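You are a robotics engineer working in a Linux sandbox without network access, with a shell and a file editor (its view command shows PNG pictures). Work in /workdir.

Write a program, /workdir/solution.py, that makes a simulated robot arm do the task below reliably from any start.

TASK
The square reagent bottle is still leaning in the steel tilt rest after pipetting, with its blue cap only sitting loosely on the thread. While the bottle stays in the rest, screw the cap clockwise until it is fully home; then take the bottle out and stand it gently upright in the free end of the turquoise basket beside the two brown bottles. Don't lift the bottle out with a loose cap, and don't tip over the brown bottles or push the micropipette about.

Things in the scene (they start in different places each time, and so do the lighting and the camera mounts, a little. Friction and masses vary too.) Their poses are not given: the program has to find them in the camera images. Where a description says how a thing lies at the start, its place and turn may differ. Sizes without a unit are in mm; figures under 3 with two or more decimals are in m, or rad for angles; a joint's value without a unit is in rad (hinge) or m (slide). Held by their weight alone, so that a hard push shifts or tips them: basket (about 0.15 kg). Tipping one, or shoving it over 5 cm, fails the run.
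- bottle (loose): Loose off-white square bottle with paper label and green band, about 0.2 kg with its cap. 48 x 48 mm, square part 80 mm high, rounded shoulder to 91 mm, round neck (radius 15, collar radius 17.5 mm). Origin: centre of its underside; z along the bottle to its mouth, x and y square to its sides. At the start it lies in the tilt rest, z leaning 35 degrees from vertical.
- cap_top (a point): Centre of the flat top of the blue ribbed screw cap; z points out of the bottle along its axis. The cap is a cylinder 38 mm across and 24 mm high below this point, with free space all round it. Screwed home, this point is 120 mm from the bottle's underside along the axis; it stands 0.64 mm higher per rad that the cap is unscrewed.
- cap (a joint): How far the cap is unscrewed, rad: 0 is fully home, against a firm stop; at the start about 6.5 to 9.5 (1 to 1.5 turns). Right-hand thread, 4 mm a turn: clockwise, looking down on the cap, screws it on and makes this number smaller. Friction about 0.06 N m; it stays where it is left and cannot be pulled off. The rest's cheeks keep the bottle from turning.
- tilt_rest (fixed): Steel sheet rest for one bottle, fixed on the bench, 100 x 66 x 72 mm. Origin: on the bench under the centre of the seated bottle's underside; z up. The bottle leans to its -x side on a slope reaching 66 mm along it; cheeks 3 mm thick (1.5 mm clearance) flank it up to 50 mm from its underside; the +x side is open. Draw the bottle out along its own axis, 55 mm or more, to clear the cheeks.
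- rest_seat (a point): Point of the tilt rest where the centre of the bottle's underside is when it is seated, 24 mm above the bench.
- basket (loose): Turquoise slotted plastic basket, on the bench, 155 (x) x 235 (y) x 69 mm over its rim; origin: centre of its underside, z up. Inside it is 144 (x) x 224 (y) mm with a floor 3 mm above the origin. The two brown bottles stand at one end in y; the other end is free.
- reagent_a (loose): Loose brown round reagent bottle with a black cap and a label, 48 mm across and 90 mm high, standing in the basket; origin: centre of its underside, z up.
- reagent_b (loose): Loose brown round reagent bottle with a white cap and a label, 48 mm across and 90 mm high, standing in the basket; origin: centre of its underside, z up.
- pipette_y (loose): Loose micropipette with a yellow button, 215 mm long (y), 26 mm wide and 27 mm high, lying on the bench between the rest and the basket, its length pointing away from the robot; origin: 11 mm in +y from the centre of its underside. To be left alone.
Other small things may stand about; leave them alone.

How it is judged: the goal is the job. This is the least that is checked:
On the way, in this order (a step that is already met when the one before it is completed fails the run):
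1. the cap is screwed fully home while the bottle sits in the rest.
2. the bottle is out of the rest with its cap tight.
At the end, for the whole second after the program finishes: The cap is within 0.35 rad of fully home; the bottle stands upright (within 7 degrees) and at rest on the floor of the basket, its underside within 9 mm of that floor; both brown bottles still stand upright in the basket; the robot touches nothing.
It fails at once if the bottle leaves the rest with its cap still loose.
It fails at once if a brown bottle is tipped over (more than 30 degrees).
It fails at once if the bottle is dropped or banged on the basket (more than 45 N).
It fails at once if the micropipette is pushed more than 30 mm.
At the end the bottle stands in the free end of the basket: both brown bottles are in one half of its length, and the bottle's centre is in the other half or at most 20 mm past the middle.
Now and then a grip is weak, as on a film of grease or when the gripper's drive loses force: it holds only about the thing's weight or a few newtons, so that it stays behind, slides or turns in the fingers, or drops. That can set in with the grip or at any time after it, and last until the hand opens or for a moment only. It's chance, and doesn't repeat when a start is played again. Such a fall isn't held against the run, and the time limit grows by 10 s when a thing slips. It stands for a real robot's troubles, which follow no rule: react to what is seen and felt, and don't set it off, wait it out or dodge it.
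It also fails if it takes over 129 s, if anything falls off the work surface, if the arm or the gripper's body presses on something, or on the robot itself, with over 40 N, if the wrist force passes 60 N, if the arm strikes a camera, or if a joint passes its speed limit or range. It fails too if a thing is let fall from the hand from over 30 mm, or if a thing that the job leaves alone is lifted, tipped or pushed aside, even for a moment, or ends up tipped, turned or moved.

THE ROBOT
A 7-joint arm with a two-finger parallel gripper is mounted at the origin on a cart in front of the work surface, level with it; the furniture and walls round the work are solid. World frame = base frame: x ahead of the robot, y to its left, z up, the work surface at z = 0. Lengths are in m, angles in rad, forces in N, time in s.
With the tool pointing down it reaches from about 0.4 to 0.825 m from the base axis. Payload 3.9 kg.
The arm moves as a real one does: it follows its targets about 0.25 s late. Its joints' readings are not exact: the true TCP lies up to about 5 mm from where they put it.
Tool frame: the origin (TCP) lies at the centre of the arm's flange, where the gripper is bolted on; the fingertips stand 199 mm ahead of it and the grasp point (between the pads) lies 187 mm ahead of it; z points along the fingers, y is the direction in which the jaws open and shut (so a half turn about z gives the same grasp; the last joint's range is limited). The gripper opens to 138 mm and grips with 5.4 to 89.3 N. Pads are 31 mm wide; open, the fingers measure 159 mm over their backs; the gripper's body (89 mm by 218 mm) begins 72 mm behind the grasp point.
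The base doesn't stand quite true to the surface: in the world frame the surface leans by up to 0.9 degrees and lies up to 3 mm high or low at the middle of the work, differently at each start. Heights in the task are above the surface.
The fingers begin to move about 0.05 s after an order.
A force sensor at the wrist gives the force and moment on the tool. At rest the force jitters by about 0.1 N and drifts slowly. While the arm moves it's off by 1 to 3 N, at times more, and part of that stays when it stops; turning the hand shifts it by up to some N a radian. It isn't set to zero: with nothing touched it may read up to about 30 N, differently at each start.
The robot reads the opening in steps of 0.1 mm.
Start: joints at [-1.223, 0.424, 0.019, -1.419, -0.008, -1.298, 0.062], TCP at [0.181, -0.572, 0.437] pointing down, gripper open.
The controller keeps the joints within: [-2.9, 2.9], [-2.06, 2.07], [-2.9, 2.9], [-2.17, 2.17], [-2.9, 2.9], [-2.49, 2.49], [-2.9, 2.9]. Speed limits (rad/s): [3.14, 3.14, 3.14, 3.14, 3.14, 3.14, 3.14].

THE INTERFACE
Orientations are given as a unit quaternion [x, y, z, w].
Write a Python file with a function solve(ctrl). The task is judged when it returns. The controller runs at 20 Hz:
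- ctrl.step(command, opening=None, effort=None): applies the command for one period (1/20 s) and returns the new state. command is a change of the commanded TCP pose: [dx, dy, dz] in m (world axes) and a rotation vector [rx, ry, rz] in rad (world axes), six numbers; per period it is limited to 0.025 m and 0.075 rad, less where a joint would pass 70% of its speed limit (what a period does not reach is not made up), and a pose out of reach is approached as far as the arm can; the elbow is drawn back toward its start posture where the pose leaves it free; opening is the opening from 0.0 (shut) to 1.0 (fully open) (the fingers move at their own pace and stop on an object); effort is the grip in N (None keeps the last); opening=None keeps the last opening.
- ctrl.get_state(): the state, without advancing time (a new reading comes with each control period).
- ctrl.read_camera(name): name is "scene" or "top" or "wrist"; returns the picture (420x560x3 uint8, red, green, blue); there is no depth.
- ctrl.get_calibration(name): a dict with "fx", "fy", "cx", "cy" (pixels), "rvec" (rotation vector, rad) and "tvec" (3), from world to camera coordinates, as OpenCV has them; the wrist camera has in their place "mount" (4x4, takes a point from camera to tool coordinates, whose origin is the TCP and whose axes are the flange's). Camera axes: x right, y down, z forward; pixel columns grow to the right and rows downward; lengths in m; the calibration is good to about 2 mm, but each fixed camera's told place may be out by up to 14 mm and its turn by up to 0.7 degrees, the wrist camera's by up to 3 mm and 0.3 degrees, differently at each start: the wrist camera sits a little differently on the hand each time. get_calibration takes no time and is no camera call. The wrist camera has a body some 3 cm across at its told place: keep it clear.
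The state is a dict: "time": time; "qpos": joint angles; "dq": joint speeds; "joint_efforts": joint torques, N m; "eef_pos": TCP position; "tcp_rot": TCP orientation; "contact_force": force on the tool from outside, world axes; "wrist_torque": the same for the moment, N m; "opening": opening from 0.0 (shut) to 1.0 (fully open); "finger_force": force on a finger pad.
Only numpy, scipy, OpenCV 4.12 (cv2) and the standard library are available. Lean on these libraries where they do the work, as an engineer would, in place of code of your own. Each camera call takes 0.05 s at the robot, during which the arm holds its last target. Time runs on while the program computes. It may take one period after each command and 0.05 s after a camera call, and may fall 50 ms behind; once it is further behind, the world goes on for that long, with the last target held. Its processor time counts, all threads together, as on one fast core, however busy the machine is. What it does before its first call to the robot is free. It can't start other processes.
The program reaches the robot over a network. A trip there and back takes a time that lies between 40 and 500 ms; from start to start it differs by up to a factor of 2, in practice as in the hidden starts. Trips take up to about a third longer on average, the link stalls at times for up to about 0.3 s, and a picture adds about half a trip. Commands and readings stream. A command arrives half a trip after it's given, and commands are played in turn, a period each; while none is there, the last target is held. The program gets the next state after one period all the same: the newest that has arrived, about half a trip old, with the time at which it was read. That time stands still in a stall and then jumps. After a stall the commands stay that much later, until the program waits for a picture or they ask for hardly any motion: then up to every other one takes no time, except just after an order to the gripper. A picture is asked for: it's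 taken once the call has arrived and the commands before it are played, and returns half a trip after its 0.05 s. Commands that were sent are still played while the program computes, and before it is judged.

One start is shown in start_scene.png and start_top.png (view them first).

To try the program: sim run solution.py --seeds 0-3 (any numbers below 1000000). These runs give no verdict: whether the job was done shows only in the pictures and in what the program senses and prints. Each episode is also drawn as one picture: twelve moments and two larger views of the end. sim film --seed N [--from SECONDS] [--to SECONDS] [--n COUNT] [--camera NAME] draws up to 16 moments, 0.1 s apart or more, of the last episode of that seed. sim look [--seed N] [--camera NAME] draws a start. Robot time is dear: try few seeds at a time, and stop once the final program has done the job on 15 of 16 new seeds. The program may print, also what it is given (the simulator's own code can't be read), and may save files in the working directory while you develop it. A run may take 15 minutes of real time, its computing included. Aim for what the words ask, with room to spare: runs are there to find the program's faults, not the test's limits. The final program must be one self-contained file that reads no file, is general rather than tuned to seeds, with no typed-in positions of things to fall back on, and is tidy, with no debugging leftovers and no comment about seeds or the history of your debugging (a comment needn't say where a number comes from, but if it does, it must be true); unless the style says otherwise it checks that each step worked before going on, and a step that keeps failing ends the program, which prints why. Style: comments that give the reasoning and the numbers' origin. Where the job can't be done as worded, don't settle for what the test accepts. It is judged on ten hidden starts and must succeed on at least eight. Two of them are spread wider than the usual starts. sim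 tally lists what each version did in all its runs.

View /workdir/start_scene.png

View /workdir/start_top.png

```bash
cd /workdir; ls -la; sim --help; for c in run film look tally; do sim $c --help; done; nproc; python3 -V
```

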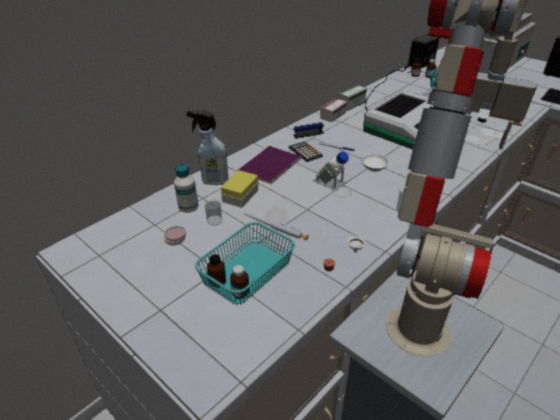

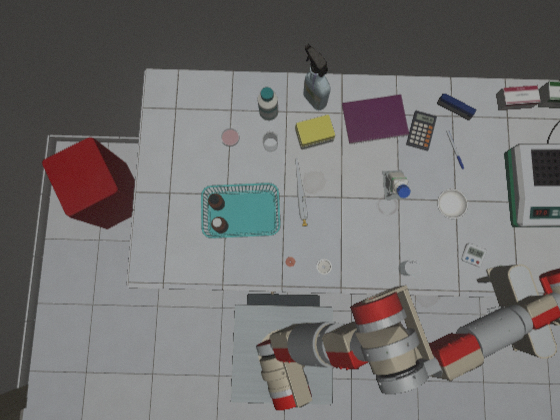

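```text
total 720
drwxr-xr-x  3 agent agent   4096 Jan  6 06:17 .
drwxr-xr-x 23 root  root    4096 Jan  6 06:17 ..
drwxr-xr-x  2 agent agent   4096 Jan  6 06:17 pics
-rw-r--r--  1 agent agent 372911 Jan  1  1970 start_scene.png
-rw-r--r--  1 agent agent 348150 Jan  1  1970 start_top.png
usage: sim [-h] {run,look,film,tally} ...

positional arguments:
  {run,look,film,tally}

options:
  -h, --help            show this help message and exit
usage: sim run [-h] [--seeds SEEDS] [--film] program

positional arguments:
  program

options:
  -h, --help     show this help message and exit
  --seeds SEEDS
  --film
usage: sim film [-h] [--seed SEED] [--from START] [--to STOP] [--n N]
                [--camera CAMERA]

options:
  -h, --help       show this help message and exit
  --seed SEED
  --from START
  --to STOP
  --n N
  --camera CAMERA
usage: sim look [-h] [--seed SEED] [--camera CAMERA]

options:
  -h, --help       show this help message and exit
  --seed SEED
  --camera CAMERA
usage: sim tally [-h] [program]

positional arguments:
  program

options:
  -h, --help  show this help message and exit
4
Python 3.13.15
```

```bash
cd /workdir; for s in 0 1 2 3 4 5; do sim look --seed $s --camera top; done; sim look --seed 0 --camera wrist; sim look --seed 0; ls pics; sim tally
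```

```text
picture: /workdir/pics/look_1.png
picture: /workdir/pics/look_2.png
picture: /workdir/pics/look_3.png
picture: /workdir/pics/look_4.png
picture: /workdir/pics/look_5.png
picture: /workdir/pics/look_6.png
picture: /workdir/pics/look_7.png
picture: /workdir/pics/look_8.png
look_1.png
look_2.png
look_3.png
look_4.png
look_5.png
look_6.png
look_7.png
look_8.png
no runs yet
```

```bash
cd /workdir; python3 -c "
import cv2,numpy as np
im=[cv2.imread(f'pics/look_{i}.png') for i in range(1,9)]
print([i.shape for i in im])
cv2.imwrite('m.png',np.vstack([np.hstack(im[0:3]),np.hstack(im[3:6])]))
"
```

View /workdir/m.png

View /workdir/pics/look_7.png

```text
[(420, 560, 3), (420, 560, 3), (420, 560, 3), (420, 560, 3), (420, 560, 3), (420, 560, 3), (420, 560, 3), (420, 560, 3)]
```

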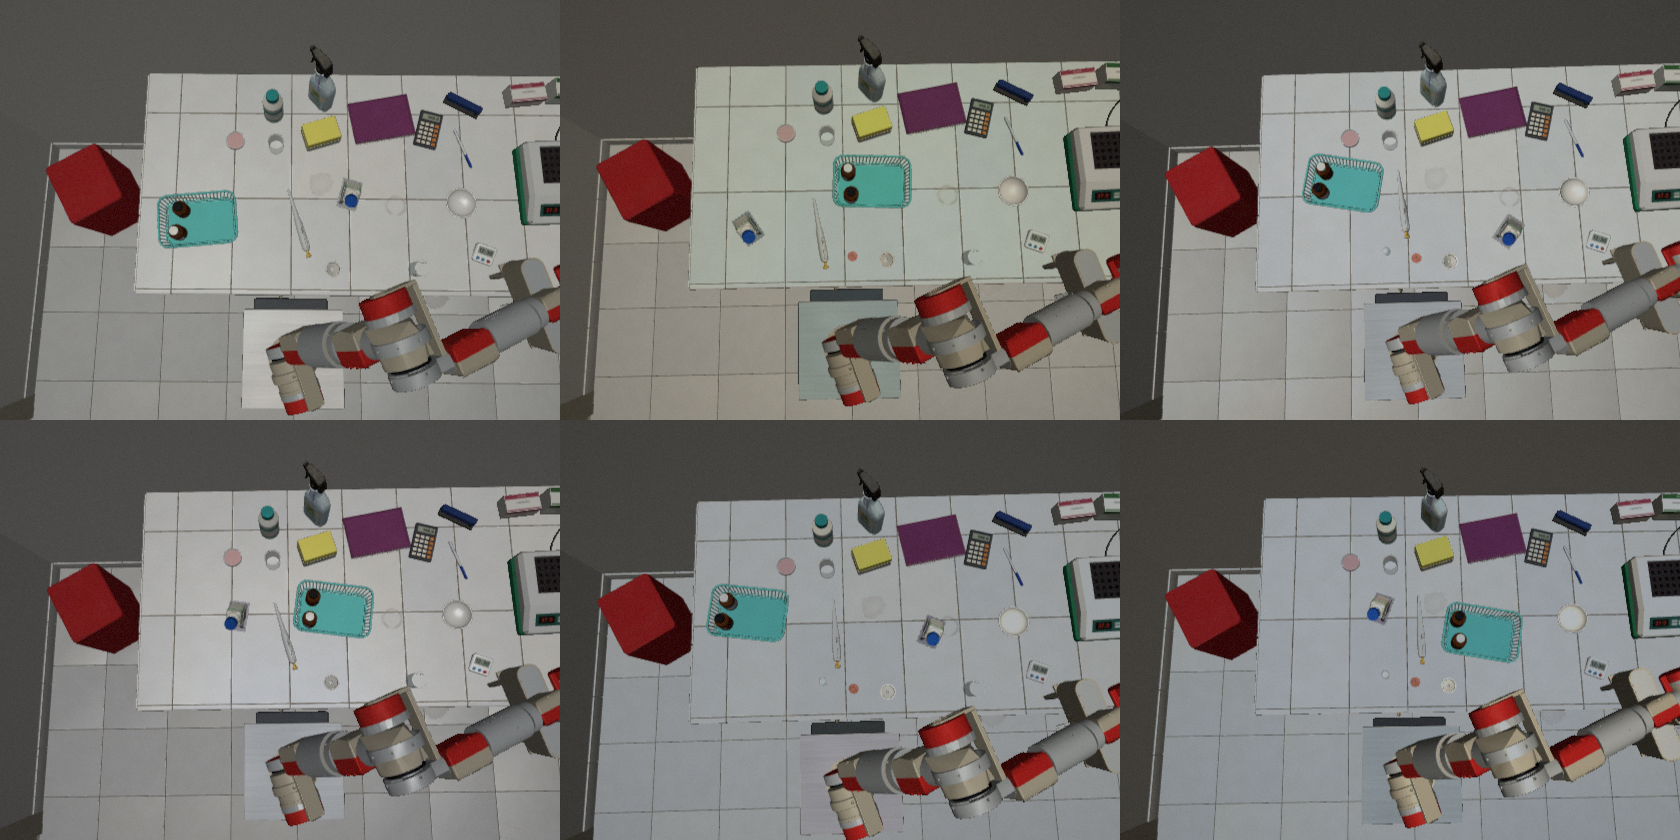

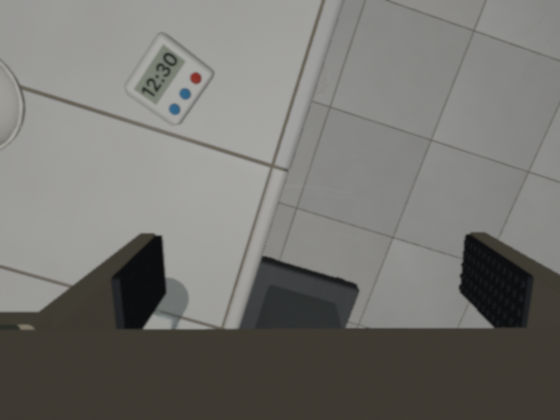

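```bash
cd /workdir; mkdir -p d; cat > probe.py <<'E'
import numpy as np, cv2, pickle, time
from scipy.spatial.transform import Rotation as R
def solve(ctrl):
    np.set_printoptions(precision=4,suppress=True)
    s=ctrl.get_state(); print(s)
    cal={n:ctrl.get_calibration(n) for n in ('scene','top','wrist')}
    print(cal)
    log=[];pics=[]
    def snap(n):
        im=ctrl.read_camera(n); pics.append((n,im,ctrl.get_state()))
    snap('top');snap('scene');snap('wrist')
    P=np.array(s['eef_pos']);Q=R.from_quat(s['tcp_rot'])
    def go(p,q,op=None):
        nonlocal P,Q
        dp=np.array(p)-P; dr=(q*Q.inv()).as_rotvec()
        n=int(max(np.linalg.norm(dp)/0.012,np.linalg.norm(dr)/0.05))+1
        for i in range(n):
            log.append((np.r_[dp,dr]/n,ctrl.step(np.r_[dp,dr]/n,op)))
        for i in range(20): log.append((np.zeros(6),ctrl.step(np.zeros(6),op)))
        P=np.array(p);Q=q
        s=log[-1][1]
        print(s['time'],np.array(s['eef_pos'])-P,(R.from_quat(s['tcp_rot'])*Q.inv()).as_rotvec(),np.array(s['qpos']),np.array(s['contact_force']),np.array(s['wrist_torque']))
    Q0=Q
    print(Q0.as_matrix())
    go([0.45,-0.35,0.44],R.from_rotvec([0,0,.6])*Q0);snap('wrist')
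    go([0.55,-0.15,0.44],R.from_rotvec([0,0,1.2])*Q0);snap('wrist')
    go([0.52,0.25,0.44],R.from_rotvec([0,0,1.2])*Q0);snap('wrist')
    go([0.40,0.0,0.42],R.from_rotvec([0,-.6,0])*R.from_rotvec([0,0,1.2])*Q0);snap('wrist');snap('top');snap('scene')
    go([0.40,-0.18,0.36],R.from_rotvec([0,-.6,0])*R.from_rotvec([0,0,1.2])*Q0);snap('wrist')
    go([0.40,-0.18,0.36],R.from_rotvec([0,-.6,0])*R.from_rotvec([0,0,2.7])*Q0,0.4);snap('wrist')
    go([0.40,-0.18,0.36],R.from_rotvec([0,-.6,0])*R.from_rotvec([0,0,0])*Q0,0.0);snap('wrist')
    pickle.dump((cal,log,pics),open('d/probe.pk','wb'))
E
sim run probe.py --seeds 0
```

```text
seed 0: ran (25.86 s)
  peaks (forces smoothed over 0.04 s; joint_speed as a share of its limit): {'wrist_N': 4.73, 'joint_speed': 0.53}
  printed:
    {'time': 0.0, 'qpos': array([-1.2194,  0.4244,  0.026 , -1.428 , -0.0034, -1.2973,  0.0639]), 'dq': array([-0.0027, -0.0022, -0.0026,  0.0001,  0.0012,  0.003 ,  0.0011]), 'joint_efforts': array([ -0.8769, -41.9003,  -1.6273,  12.169 ,  -0.8899,  -0.0544,
             0.0611]), 'eef_pos': array([ 0.1858, -0.5686,  0.4335]), 'tcp_rot': array([ 0.8084, -0.5885, -0.0013, -0.0053]), 'contact_force': array([  7.152 ,  13.694 , -22.9341]), 'wrist_torque': array([ 0.4504, -0.0235,  0.124 ]), 'finger_force': 0.0, 'opening': 1.0000436109899693}
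    {'scene': {'fx': 456.6586685911626, 'fy': 456.6586685911626, 'cx': 279.6018502778266, 'cy': 219.59278614079074, 'rvec': array([ 0.8669, -2.4473,  1.1279]), 'tvec': array([0.322 , 0.2467, 1.1265])}, 'top': {'fx': 442.047991381597, 'fy': 442.047991381597, 'cx': 286.3811160463199, 'cy': 208.0205489077575, 'rvec': array([ 2.1228, -2.1307,  0.1802]), 'tvec': array([0.0237, 0.4788, 1.3955])}, 'wrist': {'fx': 404.7299092454163, 'fy': 404.7299092454163, 'cx': 286.08697494830966, 'cy': 205.48365729957706, 'mount': array([[ 0.0002, -0.9733, -0.2297,  0.0684],
           [ 1.    ,  0.0003, -0.0004, -0.0115],
           [ 0.0005, -0.2297,  0.9733,  0.0213],
           [ 0.    ,  0.    ,  0.    ,  1.    ]])}}
    [[ 0.3072 -0.9516  0.004 ]
     [-0.9516 -0.3072  0.0101]
     [-0.0083 -0.0069 -0.9999]]
    4.0333 [-0.0056 -0.0037  0.0039] [-0.013  -0.002  -0.0058] [-0.737   0.3395  0.1695 -1.5261 -0.061  -1.28    0.1047] [  5.438   13.9654 -22.8815] [ 0.3542 -0.0104  0.0748]
    6.5833 [-0.0054 -0.0033  0.0038] [-0.0092 -0.008  -0.0047] [-0.3839  0.3293  0.2291 -1.5419 -0.0786 -1.2789 -0.0809] [  4.7715  12.7963 -23.0683] [ 0.258  -0.101   0.0063]
    9.8917 [-0.0051 -0.0042  0.0039] [-0.0095 -0.0093 -0.0077] [ 0.3505  0.3402  0.2109 -1.5258 -0.0755 -1.2833  0.6373] [  4.8836  12.6639 -22.8427] [ 0.2691 -0.1036  0.0049]
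    12.675 [-0.0047 -0.0028  0.004 ] [-0.0027 -0.0051 -0.0093] [ 0.2993 -0.0704 -0.189  -2.1432 -0.1596 -0.4779  0.291 ] [  5.3984  12.7336 -24.1644] [0.1402 1.1051 0.2294]
    16.2833 [-0.004   0.0013  0.0034] [-0.005  -0.0073  0.0039] [-0.1019  0.145  -0.3787 -2.0436  0.6795 -0.5114 -0.9361] [  7.7002  12.0299 -24.0394] [0.0734 0.8751 0.2144]
    19.425 [-0.0044 -0.0038  0.004 ] [ 0.0115 -0.0081 -0.0029] [-0.2851  0.1137 -0.1876 -2.0669  0.6185 -0.493  -2.3794] [  5.72    10.5405 -23.9703] [0.2927 0.8158 0.1148]
    23.7667 [-0.0061 -0.0031  0.0035] [-0.0074  0.0042 -0.0066] [ 0.0573  0.1905 -0.5789 -2.0155  0.7708 -0.5455  0.1883] [  6.8754  13.9514 -22.5812] [0.3309 1.162  0.3763]
seed 0 drawn, picture: /workdir/pics/film_1_0.png
1 run
```

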